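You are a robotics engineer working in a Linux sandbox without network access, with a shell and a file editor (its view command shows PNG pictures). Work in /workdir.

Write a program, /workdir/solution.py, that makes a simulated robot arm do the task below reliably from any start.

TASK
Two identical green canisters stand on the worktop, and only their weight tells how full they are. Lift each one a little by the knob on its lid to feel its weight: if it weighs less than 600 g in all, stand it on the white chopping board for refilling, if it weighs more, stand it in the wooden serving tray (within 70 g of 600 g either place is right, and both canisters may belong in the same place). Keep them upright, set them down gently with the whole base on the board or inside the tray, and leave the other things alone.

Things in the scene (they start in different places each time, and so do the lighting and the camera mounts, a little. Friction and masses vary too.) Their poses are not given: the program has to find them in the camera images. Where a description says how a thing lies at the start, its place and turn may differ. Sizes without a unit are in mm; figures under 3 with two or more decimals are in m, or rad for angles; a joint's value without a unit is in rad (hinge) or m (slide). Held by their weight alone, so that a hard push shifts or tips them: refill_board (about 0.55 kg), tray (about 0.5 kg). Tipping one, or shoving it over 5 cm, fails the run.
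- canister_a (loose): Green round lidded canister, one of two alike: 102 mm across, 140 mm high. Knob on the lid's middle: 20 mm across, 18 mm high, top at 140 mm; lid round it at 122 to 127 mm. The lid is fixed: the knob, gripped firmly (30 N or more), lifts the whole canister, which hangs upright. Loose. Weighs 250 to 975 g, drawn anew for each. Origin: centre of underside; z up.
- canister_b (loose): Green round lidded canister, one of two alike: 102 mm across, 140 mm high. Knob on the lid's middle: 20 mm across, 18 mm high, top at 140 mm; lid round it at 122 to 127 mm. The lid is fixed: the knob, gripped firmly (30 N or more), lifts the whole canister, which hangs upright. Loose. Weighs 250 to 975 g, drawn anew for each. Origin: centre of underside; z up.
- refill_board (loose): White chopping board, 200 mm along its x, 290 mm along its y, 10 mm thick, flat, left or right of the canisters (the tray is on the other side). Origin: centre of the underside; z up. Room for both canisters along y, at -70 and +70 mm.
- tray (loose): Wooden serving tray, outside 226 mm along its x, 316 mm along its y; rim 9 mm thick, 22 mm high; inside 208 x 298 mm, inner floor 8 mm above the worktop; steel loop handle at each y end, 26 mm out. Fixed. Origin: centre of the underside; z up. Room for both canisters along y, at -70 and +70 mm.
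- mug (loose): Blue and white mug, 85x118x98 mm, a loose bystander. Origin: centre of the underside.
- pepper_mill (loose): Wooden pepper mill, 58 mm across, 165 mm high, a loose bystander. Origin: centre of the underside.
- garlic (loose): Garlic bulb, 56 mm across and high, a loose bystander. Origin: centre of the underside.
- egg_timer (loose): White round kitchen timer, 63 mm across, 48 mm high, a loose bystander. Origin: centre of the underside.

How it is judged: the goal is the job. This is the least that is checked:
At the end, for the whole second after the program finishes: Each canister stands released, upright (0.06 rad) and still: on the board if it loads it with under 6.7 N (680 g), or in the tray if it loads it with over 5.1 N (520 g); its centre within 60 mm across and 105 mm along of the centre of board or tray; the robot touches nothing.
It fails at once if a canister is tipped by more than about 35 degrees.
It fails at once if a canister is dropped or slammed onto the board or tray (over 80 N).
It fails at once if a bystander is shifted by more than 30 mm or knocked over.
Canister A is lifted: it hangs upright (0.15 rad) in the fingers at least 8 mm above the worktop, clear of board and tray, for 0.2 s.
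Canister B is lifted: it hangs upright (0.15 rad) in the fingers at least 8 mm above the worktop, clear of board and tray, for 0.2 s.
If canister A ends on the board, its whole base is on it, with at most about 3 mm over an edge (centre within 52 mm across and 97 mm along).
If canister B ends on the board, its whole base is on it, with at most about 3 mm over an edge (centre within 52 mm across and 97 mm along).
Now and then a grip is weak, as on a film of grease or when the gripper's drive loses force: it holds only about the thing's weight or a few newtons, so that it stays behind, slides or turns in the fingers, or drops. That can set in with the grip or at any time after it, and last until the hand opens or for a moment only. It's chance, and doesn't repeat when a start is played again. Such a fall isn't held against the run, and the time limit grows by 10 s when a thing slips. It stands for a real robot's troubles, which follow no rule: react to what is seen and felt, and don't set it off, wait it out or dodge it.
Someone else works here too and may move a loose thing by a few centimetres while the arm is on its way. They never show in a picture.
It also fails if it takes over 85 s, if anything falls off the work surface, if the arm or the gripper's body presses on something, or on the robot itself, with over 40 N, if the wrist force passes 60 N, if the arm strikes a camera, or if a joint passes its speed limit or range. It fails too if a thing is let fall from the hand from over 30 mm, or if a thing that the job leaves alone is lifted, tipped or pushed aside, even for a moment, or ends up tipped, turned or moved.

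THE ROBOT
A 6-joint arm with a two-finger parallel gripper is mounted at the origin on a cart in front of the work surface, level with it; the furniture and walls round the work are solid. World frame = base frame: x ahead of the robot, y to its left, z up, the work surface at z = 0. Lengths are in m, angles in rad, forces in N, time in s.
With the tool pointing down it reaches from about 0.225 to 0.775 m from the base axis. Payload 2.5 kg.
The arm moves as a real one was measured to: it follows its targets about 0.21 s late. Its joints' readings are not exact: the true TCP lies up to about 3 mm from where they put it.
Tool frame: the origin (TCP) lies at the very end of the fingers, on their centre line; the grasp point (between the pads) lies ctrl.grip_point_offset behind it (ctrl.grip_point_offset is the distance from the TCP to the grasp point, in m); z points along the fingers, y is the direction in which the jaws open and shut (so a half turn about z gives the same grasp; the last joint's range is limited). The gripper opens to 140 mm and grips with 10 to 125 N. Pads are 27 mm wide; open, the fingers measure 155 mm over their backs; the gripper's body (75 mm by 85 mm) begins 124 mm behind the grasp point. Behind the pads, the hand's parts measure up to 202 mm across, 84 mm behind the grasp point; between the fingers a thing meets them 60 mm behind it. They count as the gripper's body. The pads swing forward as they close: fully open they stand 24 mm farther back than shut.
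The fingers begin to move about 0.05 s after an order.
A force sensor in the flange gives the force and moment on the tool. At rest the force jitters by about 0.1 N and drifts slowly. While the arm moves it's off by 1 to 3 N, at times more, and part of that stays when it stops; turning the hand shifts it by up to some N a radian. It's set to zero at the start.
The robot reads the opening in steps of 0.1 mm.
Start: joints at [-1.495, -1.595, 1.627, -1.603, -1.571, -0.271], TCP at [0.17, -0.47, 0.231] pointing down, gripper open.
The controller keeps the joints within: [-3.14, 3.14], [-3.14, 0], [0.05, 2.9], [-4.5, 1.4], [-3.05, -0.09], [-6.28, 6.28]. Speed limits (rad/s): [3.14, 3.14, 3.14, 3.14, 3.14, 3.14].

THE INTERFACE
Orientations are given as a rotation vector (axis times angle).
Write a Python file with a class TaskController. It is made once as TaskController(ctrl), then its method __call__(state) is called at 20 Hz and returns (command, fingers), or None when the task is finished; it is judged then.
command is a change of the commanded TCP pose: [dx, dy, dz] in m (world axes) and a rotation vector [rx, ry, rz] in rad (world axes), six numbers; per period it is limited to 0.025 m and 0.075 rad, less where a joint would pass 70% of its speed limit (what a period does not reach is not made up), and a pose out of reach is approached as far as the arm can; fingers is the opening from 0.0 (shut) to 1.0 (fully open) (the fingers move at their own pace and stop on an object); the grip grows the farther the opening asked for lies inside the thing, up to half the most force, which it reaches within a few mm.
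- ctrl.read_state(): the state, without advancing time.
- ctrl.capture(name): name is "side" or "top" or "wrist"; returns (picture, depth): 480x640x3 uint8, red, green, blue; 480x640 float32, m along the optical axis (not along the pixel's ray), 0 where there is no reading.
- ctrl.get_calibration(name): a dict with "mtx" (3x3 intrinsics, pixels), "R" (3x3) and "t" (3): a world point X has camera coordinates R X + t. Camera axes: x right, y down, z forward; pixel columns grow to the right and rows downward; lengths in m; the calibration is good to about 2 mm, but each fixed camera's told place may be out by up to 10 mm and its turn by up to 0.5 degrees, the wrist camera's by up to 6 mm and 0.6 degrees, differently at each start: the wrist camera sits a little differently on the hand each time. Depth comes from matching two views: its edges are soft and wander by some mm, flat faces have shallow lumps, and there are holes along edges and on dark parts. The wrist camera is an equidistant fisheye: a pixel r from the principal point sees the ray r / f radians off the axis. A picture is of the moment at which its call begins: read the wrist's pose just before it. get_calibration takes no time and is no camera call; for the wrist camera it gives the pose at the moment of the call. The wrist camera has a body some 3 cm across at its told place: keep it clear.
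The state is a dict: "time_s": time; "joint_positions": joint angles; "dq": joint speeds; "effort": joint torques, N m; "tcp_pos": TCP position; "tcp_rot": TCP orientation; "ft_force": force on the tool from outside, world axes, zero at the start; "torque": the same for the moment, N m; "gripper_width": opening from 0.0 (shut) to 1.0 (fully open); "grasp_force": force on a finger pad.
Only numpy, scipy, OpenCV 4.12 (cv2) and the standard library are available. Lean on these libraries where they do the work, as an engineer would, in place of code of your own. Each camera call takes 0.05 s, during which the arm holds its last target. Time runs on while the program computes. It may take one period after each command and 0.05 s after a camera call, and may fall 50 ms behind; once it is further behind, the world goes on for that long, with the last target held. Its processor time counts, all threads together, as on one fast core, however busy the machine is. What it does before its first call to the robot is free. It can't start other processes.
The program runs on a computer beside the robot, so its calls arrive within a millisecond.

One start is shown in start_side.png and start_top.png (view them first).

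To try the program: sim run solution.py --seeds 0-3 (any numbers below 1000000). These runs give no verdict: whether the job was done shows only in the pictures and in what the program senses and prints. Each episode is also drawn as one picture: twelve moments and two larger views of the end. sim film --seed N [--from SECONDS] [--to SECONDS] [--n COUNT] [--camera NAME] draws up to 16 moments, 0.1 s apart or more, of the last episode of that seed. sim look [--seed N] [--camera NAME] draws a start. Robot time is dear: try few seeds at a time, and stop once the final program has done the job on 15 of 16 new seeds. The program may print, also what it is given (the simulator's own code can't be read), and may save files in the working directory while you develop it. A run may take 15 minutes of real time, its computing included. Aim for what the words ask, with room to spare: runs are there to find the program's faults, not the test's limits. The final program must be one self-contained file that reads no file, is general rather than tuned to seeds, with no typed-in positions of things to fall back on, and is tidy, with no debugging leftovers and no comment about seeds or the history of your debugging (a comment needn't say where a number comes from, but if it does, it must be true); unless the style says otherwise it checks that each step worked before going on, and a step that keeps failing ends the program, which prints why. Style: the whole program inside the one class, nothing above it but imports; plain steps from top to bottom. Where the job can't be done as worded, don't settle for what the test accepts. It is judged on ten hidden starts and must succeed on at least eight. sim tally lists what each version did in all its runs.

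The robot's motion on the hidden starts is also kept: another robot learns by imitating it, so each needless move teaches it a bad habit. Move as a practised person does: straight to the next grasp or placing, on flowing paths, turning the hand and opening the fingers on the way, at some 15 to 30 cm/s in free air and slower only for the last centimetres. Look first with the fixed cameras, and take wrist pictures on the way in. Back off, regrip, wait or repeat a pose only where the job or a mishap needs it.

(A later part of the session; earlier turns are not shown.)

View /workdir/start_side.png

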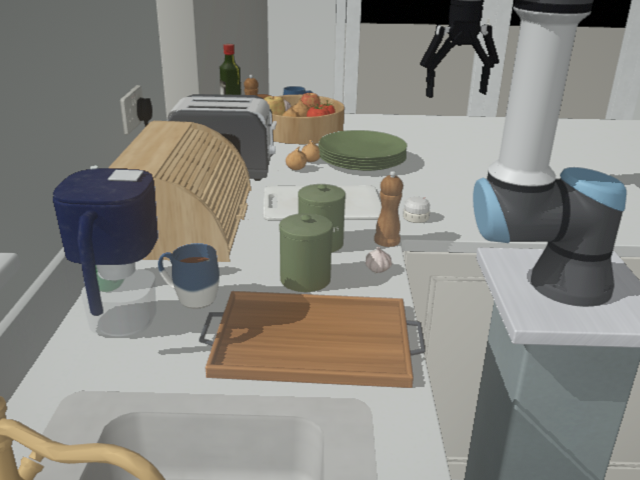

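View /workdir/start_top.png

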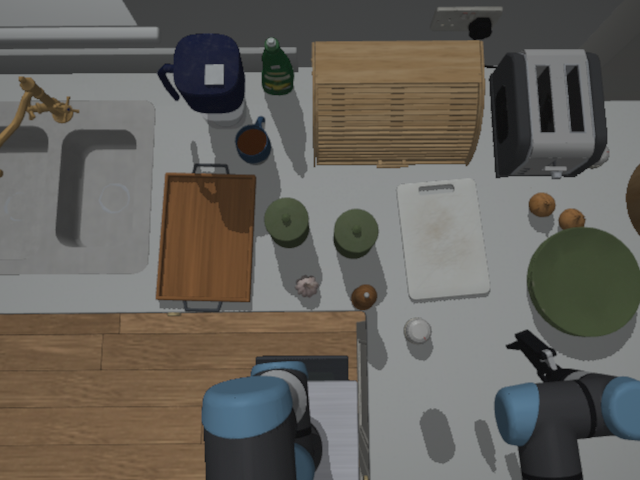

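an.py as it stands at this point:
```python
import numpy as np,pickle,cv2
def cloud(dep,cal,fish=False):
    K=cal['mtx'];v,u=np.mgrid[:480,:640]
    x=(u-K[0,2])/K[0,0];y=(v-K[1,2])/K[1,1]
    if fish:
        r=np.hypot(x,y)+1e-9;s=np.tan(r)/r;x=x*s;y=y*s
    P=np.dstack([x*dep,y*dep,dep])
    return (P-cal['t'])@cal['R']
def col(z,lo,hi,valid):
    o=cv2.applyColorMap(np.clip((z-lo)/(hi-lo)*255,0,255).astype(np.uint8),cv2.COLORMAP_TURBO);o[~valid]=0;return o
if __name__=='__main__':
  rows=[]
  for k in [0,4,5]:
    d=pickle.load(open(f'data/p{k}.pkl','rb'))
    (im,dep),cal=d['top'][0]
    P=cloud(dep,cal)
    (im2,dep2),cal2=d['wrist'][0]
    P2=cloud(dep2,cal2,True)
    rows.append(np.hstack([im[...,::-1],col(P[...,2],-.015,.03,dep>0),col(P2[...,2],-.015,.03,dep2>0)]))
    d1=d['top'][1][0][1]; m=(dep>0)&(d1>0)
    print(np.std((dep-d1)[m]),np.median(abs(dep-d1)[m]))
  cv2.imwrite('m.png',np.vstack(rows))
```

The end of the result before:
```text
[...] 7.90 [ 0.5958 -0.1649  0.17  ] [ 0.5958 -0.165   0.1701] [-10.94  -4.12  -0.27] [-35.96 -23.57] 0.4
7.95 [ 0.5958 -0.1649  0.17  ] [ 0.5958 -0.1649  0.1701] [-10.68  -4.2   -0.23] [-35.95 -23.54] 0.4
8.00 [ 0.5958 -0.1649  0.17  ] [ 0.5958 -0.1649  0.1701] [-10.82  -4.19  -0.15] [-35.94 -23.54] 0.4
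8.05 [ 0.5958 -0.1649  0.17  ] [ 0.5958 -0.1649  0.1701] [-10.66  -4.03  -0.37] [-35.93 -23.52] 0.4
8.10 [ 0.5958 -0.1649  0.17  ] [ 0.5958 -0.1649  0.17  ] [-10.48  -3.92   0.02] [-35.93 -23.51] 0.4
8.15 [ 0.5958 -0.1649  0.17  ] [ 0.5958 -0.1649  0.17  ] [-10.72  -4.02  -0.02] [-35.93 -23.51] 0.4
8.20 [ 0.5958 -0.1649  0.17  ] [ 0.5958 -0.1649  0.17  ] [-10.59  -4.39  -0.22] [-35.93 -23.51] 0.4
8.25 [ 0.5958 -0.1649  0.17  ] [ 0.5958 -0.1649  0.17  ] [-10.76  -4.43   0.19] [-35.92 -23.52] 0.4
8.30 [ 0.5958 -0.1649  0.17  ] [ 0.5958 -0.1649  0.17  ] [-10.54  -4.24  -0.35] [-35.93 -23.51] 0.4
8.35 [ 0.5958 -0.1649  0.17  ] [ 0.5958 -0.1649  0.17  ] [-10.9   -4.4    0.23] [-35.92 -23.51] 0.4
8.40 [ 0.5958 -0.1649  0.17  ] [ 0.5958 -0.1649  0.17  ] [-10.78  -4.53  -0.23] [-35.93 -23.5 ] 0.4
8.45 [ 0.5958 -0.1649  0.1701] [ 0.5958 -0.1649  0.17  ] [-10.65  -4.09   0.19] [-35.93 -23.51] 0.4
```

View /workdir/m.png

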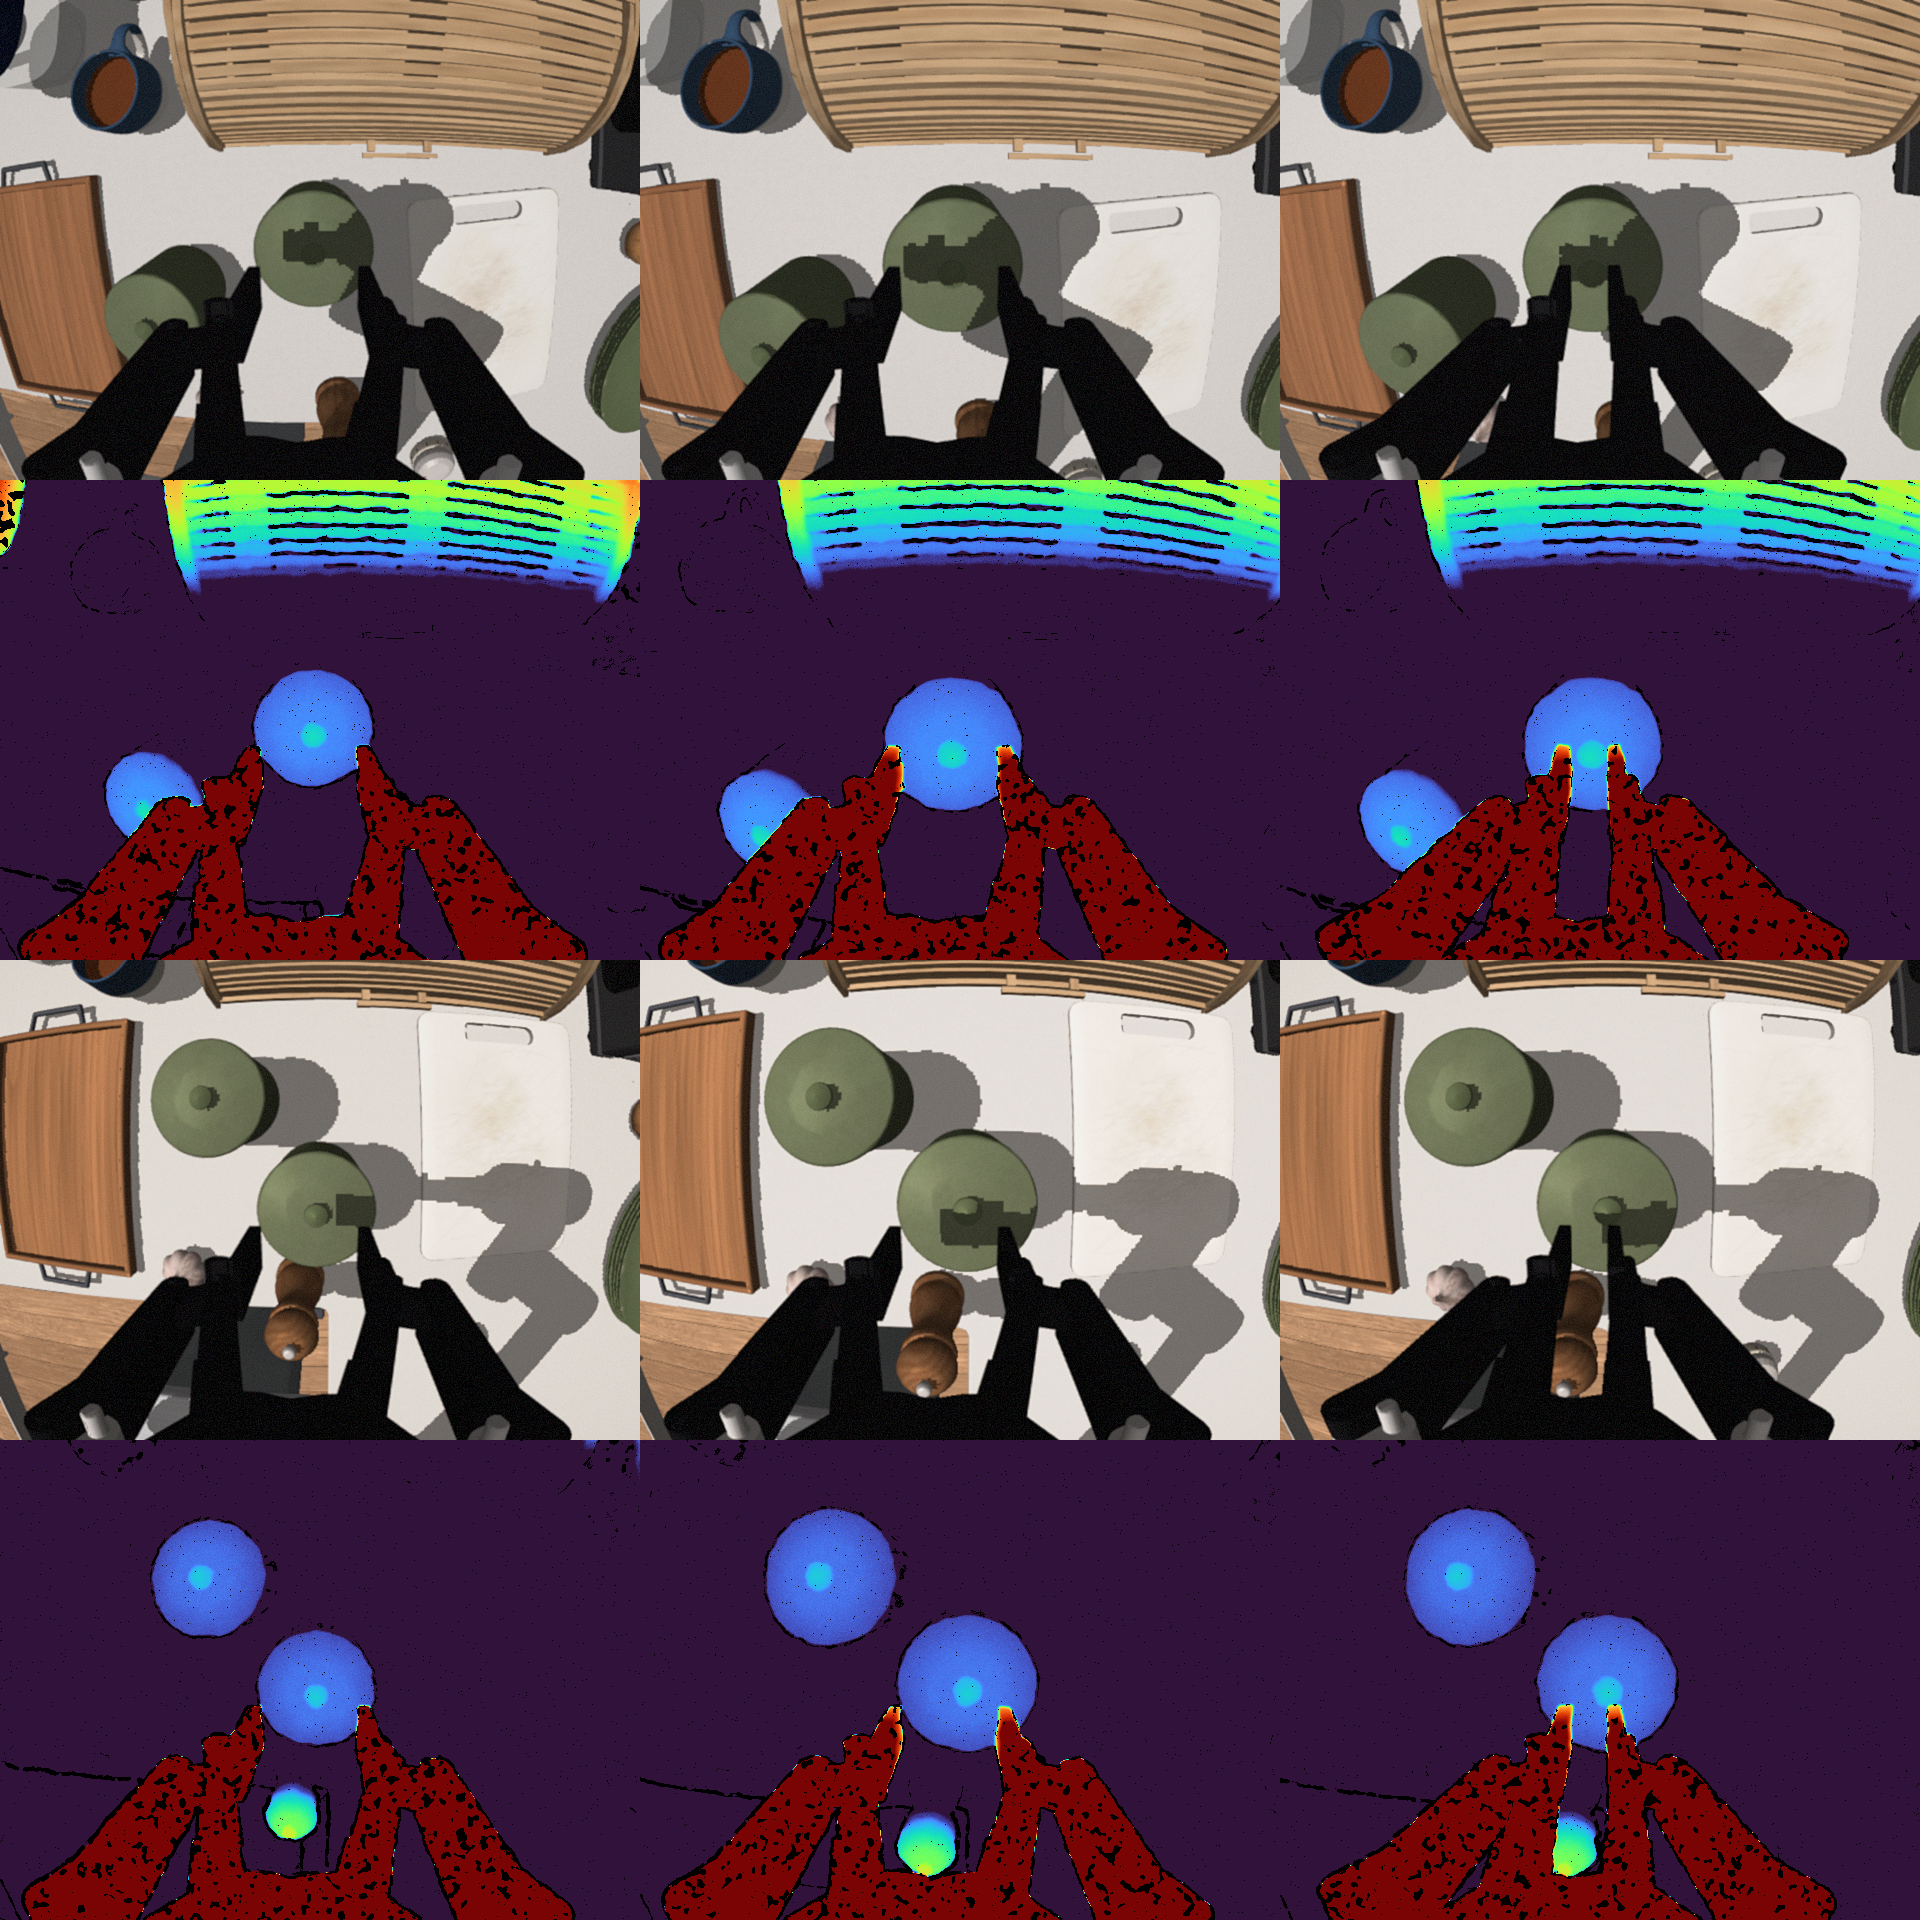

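```bash
cd /workdir; cat > an3.py <<'E'
from an import *
from scipy.spatial.transform import Rotation as Rot
np.set_printoptions(precision=4,suppress=True,linewidth=200)
for k in [67000,69990,63041]:
    log,pics=pickle.load(open(f'data/q{k}.pkl','rb'))
    c=np.array([l['cmd'] for l in log]);mv=np.linalg.norm(np.diff(c,axis=0),axis=1)>1e-9
    for i in range(1,len(mv)):
        if (mv[i] and not mv[i-1]) or i==len(mv)-1:
            L=log[i-7:i+1];F=np.array([l['ft_force'] for l in L]);E=np.array([l['effort'] for l in L])
            print(k,round(log[i]['time_s'],2),log[i]['tcp_pos'],F.mean(0).round(2),F.std(0).round(2),E.mean(0).round(2),log[i]['joint_positions'][0].round(2))
    for i in [2,3]:
        n,st,cal,im,d=pics[i];P=cloud(d,cal,True)
        g=(d>0)&(np.hypot(*(P[...,:2]-st['tcp_pos'][:2]).transpose(2,0,1))<.07)&(P[...,2]>.11)&(P[...,2]<.15)&(im.max(2)>25)
        Q=P[g];lid=np.median(Q[:,2]);kn=Q[Q[:,2]>lid+.009];c0=np.median(kn,0)
        r=np.hypot(*(Q[:,:2]-c0[:2]).T)
        print('knob',c0,'lid',Q.mean(0),'prof',np.array([np.median(Q[(r>a)&(r<a+.004),2]) for a in np.arange(0,.052,.004)]))
        m=(d>0)&(abs(P[...,2])<.02)&(im.min(2)>80);A=np.c_[P[m][:,:2]-c0[:2],np.ones(m.sum())];z=P[m][:,2];w=np.ones(len(z),bool)
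        for th in [.004,.003,.002,.002]:
            co=np.linalg.lstsq(A[w],z[w],rcond=None)[0];w=abs(A@co-z)<th
        print('plane',co)
    R=Rot.from_rotvec(st['tcp_rot']).as_matrix()
    print('cam in tool',(-cal['R'].T@cal['t']-st['tcp_pos'])@R, cal['R']@R)
im=pics[2][3];cv2.imwrite('m.png',np.vstack([cv2.resize(np.clip(x[200:400,120:520,::-1].astype(int)*2,0,255).astype(np.uint8),None,fx=3,fy=3,interpolation=0) for x in (pics[1][3],im)]))
E
python3 an3.py
```

View /workdir/m.png

```text
67000 3.65 [ 0.5958 -0.1649  0.22  ] [-11.12  -5.04  -0.41] [0.13 0.09 0.16] [ -0.01 -35.7  -23.72  -2.64   0.     0.  ] -0.49
67000 5.25 [ 0.5958 -0.1649  0.17  ] [-12.01  -4.94  -0.08] [0.16 0.18 0.12] [  0.   -35.94 -23.52  -2.64   0.    -0.  ] -0.49
67000 6.9 [ 0.5958 -0.1649  0.185 ] [-11.18  -4.66  -0.74] [0.15 0.15 0.17] [ -0.   -35.82 -23.6   -2.64  -0.    -0.  ] -0.49
67000 8.4 [ 0.5958 -0.1649  0.17  ] [-10.68  -4.25  -0.1 ] [0.13 0.21 0.22] [  0.   -35.93 -23.51  -2.64   0.    -0.  ] -0.49
67000 10.4 [ 0.5958 -0.1649  0.185 ] [-11.65  -5.82  -0.38] [0.09 0.07 0.14] [ -0.   -35.82 -23.6   -2.64   0.    -0.  ] -0.49
67000 12.4 [ 0.5958 -0.1649  0.17  ] [-11.21  -4.73  -0.15] [0.16 0.11 0.13] [  0.   -35.93 -23.51  -2.64  -0.     0.  ] -0.49
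67000 13.9 [ 0.5958 -0.1649  0.2   ] [-12.42  -5.11  -0.53] [0.14 0.11 0.06] [  0.   -35.74 -23.66  -2.64   0.     0.  ] -0.49
67000 16.15 [ 0.5958 -0.1649  0.17  ] [-11.38  -5.01  -0.07] [0.19 0.1  0.14] [  0.   -35.92 -23.51  -2.64   0.    -0.  ] -0.49
knob [ 0.5885 -0.1678  0.1363] lid [ 0.5921 -0.1668  0.124 ] prof [0.138  0.1363 0.1301 0.1261 0.1258 0.1256 0.1252 0.1245 0.1238 0.123  0.1222 0.1214 0.1189]
plane [-0.0033  0.0088 -0.0001]
knob [ 0.5889 -0.1675  0.1363] lid [ 0.5939 -0.1676  0.1242] prof [0.1378 0.1363 0.1288 0.126  0.1257 0.1255 0.1251 0.1243 0.1237 0.1229 0.1221 0.1212 0.1187]
plane [-0.0035  0.0088 -0.0002]
cam in tool [ 0.0763  0.0096 -0.2231] [[ 0.0017  1.      0.0009]
 [-0.974   0.0019 -0.2265]
 [-0.2265 -0.0005  0.974 ]]
69990 3.65 [ 0.4953 -0.1122  0.22  ] [2.29 8.36 0.26] [0.17 0.3  0.19] [ -0.01 -23.53 -23.69  -2.65   0.     0.  ] -0.49
69990 5.25 [ 0.4953 -0.1121  0.17  ] [2.62 8.29 0.65] [0.09 0.17 0.21] [  0.   -23.88 -23.38  -2.64  -0.    -0.  ] -0.49
69990 6.9 [ 0.4953 -0.1122  0.185 ] [ 2.11  8.68 -0.53] [0.09 0.08 0.12] [ -0.   -23.73 -23.49  -2.64   0.    -0.  ] -0.49
69990 8.4 [ 0.4953 -0.1122  0.17  ] [3.44 8.09 0.86] [0.09 0.13 0.1 ] [  0.   -23.89 -23.37  -2.64   0.    -0.  ] -0.49
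69990 10.4 [ 0.4953 -0.1122  0.185 ] [2.55 8.46 0.14] [0.15 0.18 0.12] [ -0.   -23.74 -23.5   -2.64   0.    -0.  ] -0.49
69990 12.4 [ 0.4953 -0.1122  0.17  ] [ 3.03  7.8  -0.08] [0.13 0.19 0.16] [  0.   -23.88 -23.37  -2.64   0.01   0.01] -0.49
69990 13.9 [ 0.4953 -0.1122  0.2   ] [3.08 8.61 0.15] [0.09 0.08 0.11] [ -0.   -23.62 -23.59  -2.64   0.    -0.  ] -0.49
69990 16.15 [ 0.4953 -0.1122  0.17  ] [2.72 8.38 0.4 ] [0.13 0.1  0.15] [ -0.   -23.88 -23.37  -2.65   0.     0.  ] -0.49
knob [ 0.5001 -0.1213  0.1352] lid [ 0.5034 -0.1199  0.123 ] prof [0.1369 0.1353 0.1288 0.1249 0.1247 0.1246 0.1242 0.1235 0.1227 0.1219 0.1211 0.1203 0.1179]
plane [-0.0044  0.003  -0.0012]
knob [ 0.4997 -0.1221  0.1352] lid [ 0.5047 -0.1192  0.123 ] prof [0.1369 0.1351 0.1272 0.1249 0.1247 0.1245 0.1241 0.1235 0.1227 0.1218 0.1211 0.1202 0.1186]
plane [-0.0044  0.0029 -0.0013]
cam in tool [ 0.0763  0.0096 -0.2231] [[ 0.0017  1.      0.0009]
 [-0.974   0.0019 -0.2265]
 [-0.2265 -0.0005  0.974 ]]
63041 3.65 [ 0.4763 -0.172   0.22  ] [-0.24  1.89 -0.16] [0.14 0.08 0.12] [ -0.   -23.36 -23.69  -2.64   0.    -0.  ] -0.61
63041 5.25 [ 0.4762 -0.172   0.17  ] [0.22 2.8  0.55] [0.12 0.15 0.11] [  0.   -23.72 -23.37  -2.64  -0.    -0.  ] -0.61
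63041 6.9 [ 0.4762 -0.172   0.185 ] [ 0.1   2.21 -0.62] [0.15 0.11 0.11] [ -0.   -23.57 -23.49  -2.65   0.    -0.  ] -0.61
63041 8.4 [ 0.4763 -0.172   0.17  ] [-0.39  2.48  0.06] [0.15 0.11 0.13] [  0.   -23.72 -23.37  -2.64  -0.     0.  ] -0.61
63041 10.4 [ 0.4763 -0.172   0.185 ] [-0.82  2.41 -0.07] [0.13 0.11 0.17] [ -0.   -23.57 -23.51  -2.64  -0.     0.  ] -0.61
63041 12.4 [ 0.4763 -0.172   0.17  ] [0.   2.35 0.37] [0.16 0.14 0.11] [  0.   -23.71 -23.37  -2.64   0.     0.  ] -0.61
63041 13.9 [ 0.4763 -0.172   0.2   ] [-0.77  2.34 -0.17] [0.16 0.16 0.18] [  0.   -23.45 -23.6   -2.64   0.    -0.  ] -0.61
63041 16.15 [ 0.4762 -0.172   0.17  ] [-0.66  2.98  0.07] [0.12 0.09 0.13] [  0.   -23.71 -23.37  -2.65  -0.     0.  ] -0.61
knob [ 0.4676 -0.1772  0.1335] lid [ 0.4715 -0.176   0.121 ] prof [0.135  0.1333 0.1248 0.123  0.1228 0.1226 0.1222 0.1215 0.1207 0.12   0.1192 0.1183 0.1163]
plane [-0.0014 -0.0036 -0.0032]
knob [ 0.484  -0.1859  0.1333] lid [ 0.4885 -0.1839  0.1211] prof [0.1354 0.1334 0.1264 0.1229 0.1228 0.1226 0.1222 0.1214 0.1206 0.1198 0.1191 0.1183 0.1166]
plane [-0.0012 -0.0037 -0.0032]
cam in tool [ 0.0763  0.0096 -0.2231] [[ 0.0017  1.      0.0009]
 [-0.974   0.0019 -0.2265]
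 [-0.2265 -0.0005  0.974 ]]
```

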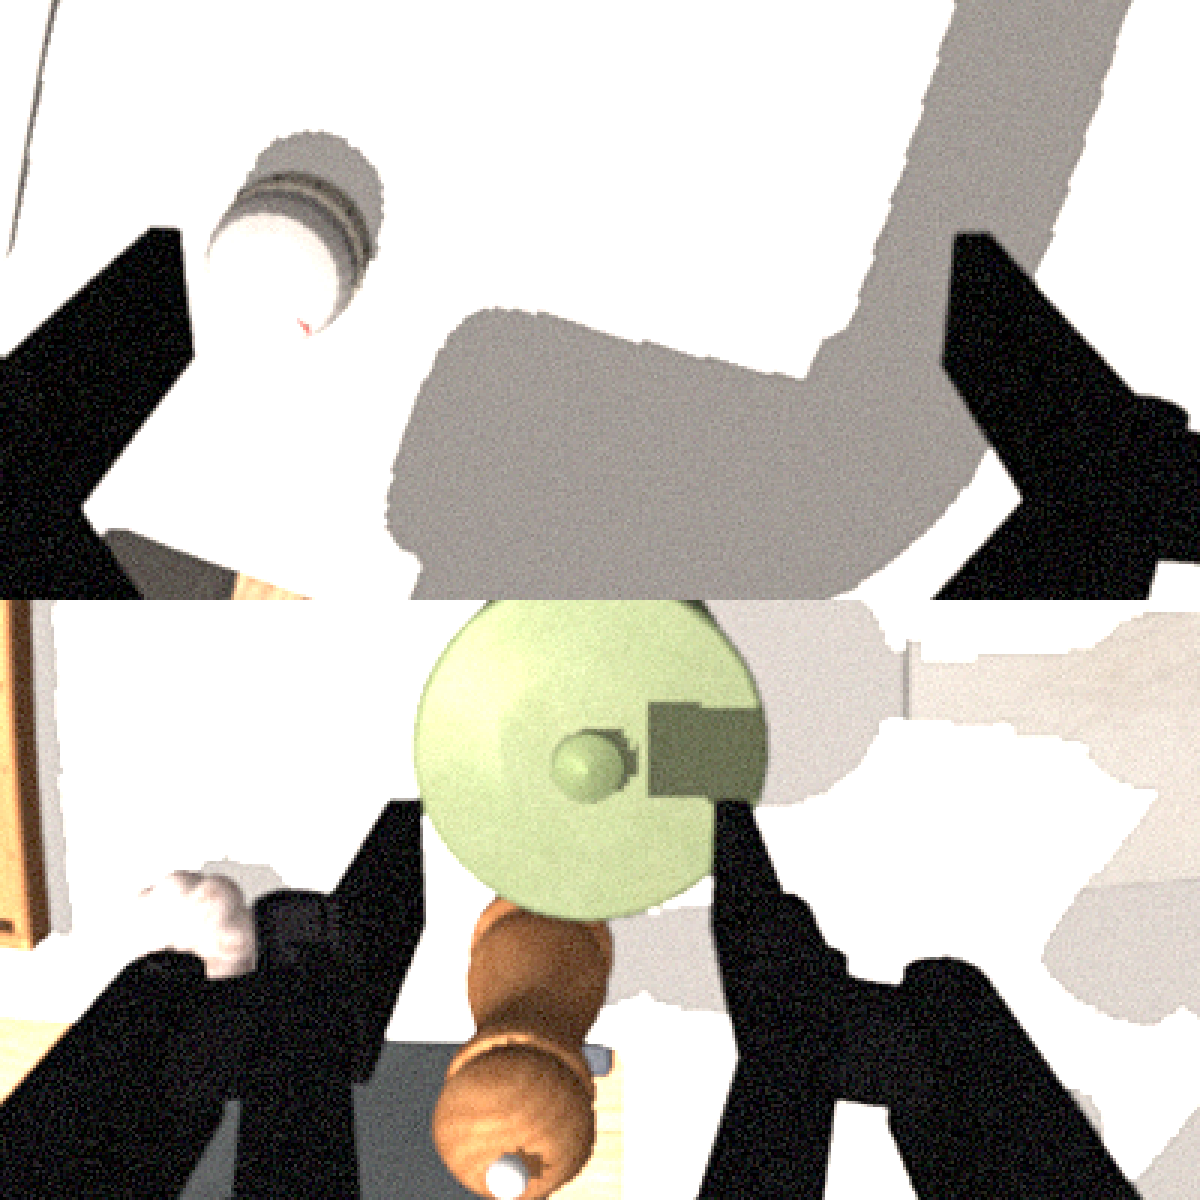

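```bash
cd /workdir; cat > an4.py <<'E'
from an import *
import glob
from scipy.spatial.transform import Rotation as Rot
from scipy.optimize import least_squares
np.set_printoptions(precision=4,suppress=True,linewidth=200)
A=[];b=[]
for k in [67000,69990,63041]:
    log,pics=pickle.load(open(f'data/q{k}.pkl','rb'))
    q=np.array([l['joint_positions'] for l in log]);E=np.array([l['effort'] for l in log]);p=np.array([l['tcp_pos'] for l in log])
    s=(E[:,2]-E[:,3])/np.cos(q[:,1]+q[:,2])
    print((s[::4]/.3922-s[0]/.3922).round(2))
    A.append(np.c_[-np.sin(q[:,1]),-np.sin(q[:,1]+q[:,2]),np.ones(len(q))]);b.append(p[:,2])
print('links',np.linalg.lstsq(np.vstack(A),np.concatenate(b),rcond=None)[0])
S=[]
for f in sorted(glob.glob('data/p?.pkl')):
    d=pickle.load(open(f,'rb'));(im,dep),cal=d['wrist'][0];st=d['st']
    P=cloud(dep,cal,True);C=-cal['R'].T@cal['t'];Q=P[::6,::6][(dep[::6,::6]>0)&(abs(P[::6,::6,2])<.025)]
    M=np.c_[Q[:,:2]-C[:2],np.ones(len(Q))]
    co=least_squares(lambda c:M@c-Q[:,2],[0,0,np.median(Q[:,2])],loss='cauchy',f_scale=.001).x
    T=Rot.from_rotvec([-co[1],co[0],0]).as_matrix()
    R=Rot.from_rotvec(st['tcp_rot']).as_matrix();K=cal['mtx']
    rays=[];px=[]
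    for sg in (-1,1):
        X=cal['R']@(st['tcp_pos']+R@[.0135,sg*.07,-.024])+cal['t'];r=np.hypot(*X[:2]);uv=K[:2,2]+K[0,0]*np.arctan2(r,X[2])*X[:2]/r
        u0,v0=np.round(uv).astype(int)-25
        g=im[v0:v0+50,u0:u0+50].max(2).astype(np.float32)
        g=cv2.resize(g,None,fx=6,fy=6,interpolation=cv2.INTER_LINEAR)
        v,u=np.nonzero(g<35);sc=-v-sg*u;top=sc>=sc.max()-3
        c=(np.array([u[top].mean(),v[top].mean()])+.5)/6-.5+[u0,v0];px.append(np.r_[c,c-uv])
        a=(c-K[:2,2])/K[0,0];t=np.linalg.norm(a);rays.append(np.r_[np.sin(t)*a/t,np.cos(t)]@cal['R']@T.T@R)
    rays=np.array(rays);e=rays/rays[:,2:];L=.14/np.linalg.norm(e[0]-e[1]);mid=(C-st['tcp_pos'])@R+L*e.mean(0)
    print(np.concatenate(px).round(1),'tilt',co[:2],'plane z',co[2].round(4),'mid',mid,'roll',np.arctan2(*(e[1]-e[0])[:2]).round(4),im[v0:v0+50,u0:u0+50].max(2).max());S.append(np.r_[mid,co[2],mid[2]+co[2]])
print(np.mean(S,0),np.std(S,0))
E
python3 an4.py
```

```text
[ 0.    0.84  0.87  0.58 -0.55 -1.36 -1.95 -2.27 -2.13 -1.64 -0.77  0.45  1.88  3.34  1.57  0.25 -0.   -0.03 -0.02  6.91  3.05 -7.49 -3.08 -0.47 -0.13 -0.05 -0.26 -2.71  0.17  1.95  0.38  0.01 -0.03
 -0.05  1.99  1.43 -2.02 -0.97 -0.23 -0.07 -0.07 -0.15 -0.99 -0.76 -0.19  0.38  0.95  0.3   0.   -0.05 -0.03 -0.02  0.89  0.67  0.1  -0.53 -1.08 -0.46 -0.19 -0.04 -0.11 -0.36 -5.39  0.41  4.02  0.8
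  0.06 -0.01 -0.06  4.09  3.11 -4.84 -2.02 -0.33 -0.06  0.03 -0.09 -0.09 -0.06 -0.07]
[ 0.    1.37  1.64  1.01  0.18 -0.76 -1.28 -1.89 -1.74 -1.5  -0.95 -0.11  0.81  1.68  0.74  0.17 -0.03 -0.05 -0.03  6.56  3.07 -7.6  -3.16 -0.51 -0.15 -0.09 -0.26 -2.79  0.18  1.92  0.31  0.   -0.06
 -0.03  1.98  1.45 -1.76 -1.03 -0.24 -0.1  -0.09 -0.09 -1.04 -0.78 -0.29  0.39  0.94  0.18 -0.03 -0.04 -0.04 -0.01  0.81  0.64  0.08 -0.51 -1.13 -0.39 -0.14 -0.11 -0.06 -0.41 -5.48  0.37  4.03  0.77
  0.08 -0.02 -0.05  4.07  3.15 -4.88 -2.05 -0.44 -0.15 -0.04 -0.05 -0.11 -0.08 -0.02]
[ 0.    1.1   1.27  0.8   0.14 -0.56 -0.98 -1.37 -1.41 -1.11 -0.68 -0.11  0.63  1.25  0.62  0.05 -0.06 -0.01 -0.02  6.56  3.04 -7.59 -3.13 -0.56 -0.18 -0.05 -0.26 -2.71  0.22  1.97  0.33  0.02  0.
 -0.03  2.02  1.43 -1.8  -1.03 -0.2  -0.13 -0.11 -0.08 -1.02 -0.81 -0.3   0.36  0.97  0.25 -0.02 -0.07 -0.06 -0.01  0.86  0.69  0.07 -0.51 -1.06 -0.41 -0.15 -0.05 -0.04 -0.41 -5.47  0.41  4.06  0.76
  0.1  -0.03 -0.08  4.05  3.12 -4.87 -2.08 -0.35 -0.1  -0.09 -0.12 -0.07 -0.09 -0.04]
links [ 0.425   0.3921 -0.1809]
[173.7 272.4  -1.5   2.7 439.1 272.    4.6   1.3] tilt [0.0034 0.0062] plane z -0.0007 mid [ 0.0149  0.0022 -0.0287] roll 0.0039 193
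Traceback (most recent call last):
  File "/workdir/an4.py", line 28, in <module>
    v,u=np.nonzero(g<35);sc=-v-sg*u;top=sc>=sc.max()-3
                                            ~~~~~~^^
ValueError: zero-size array to reduction operation maximum which has no identity
```

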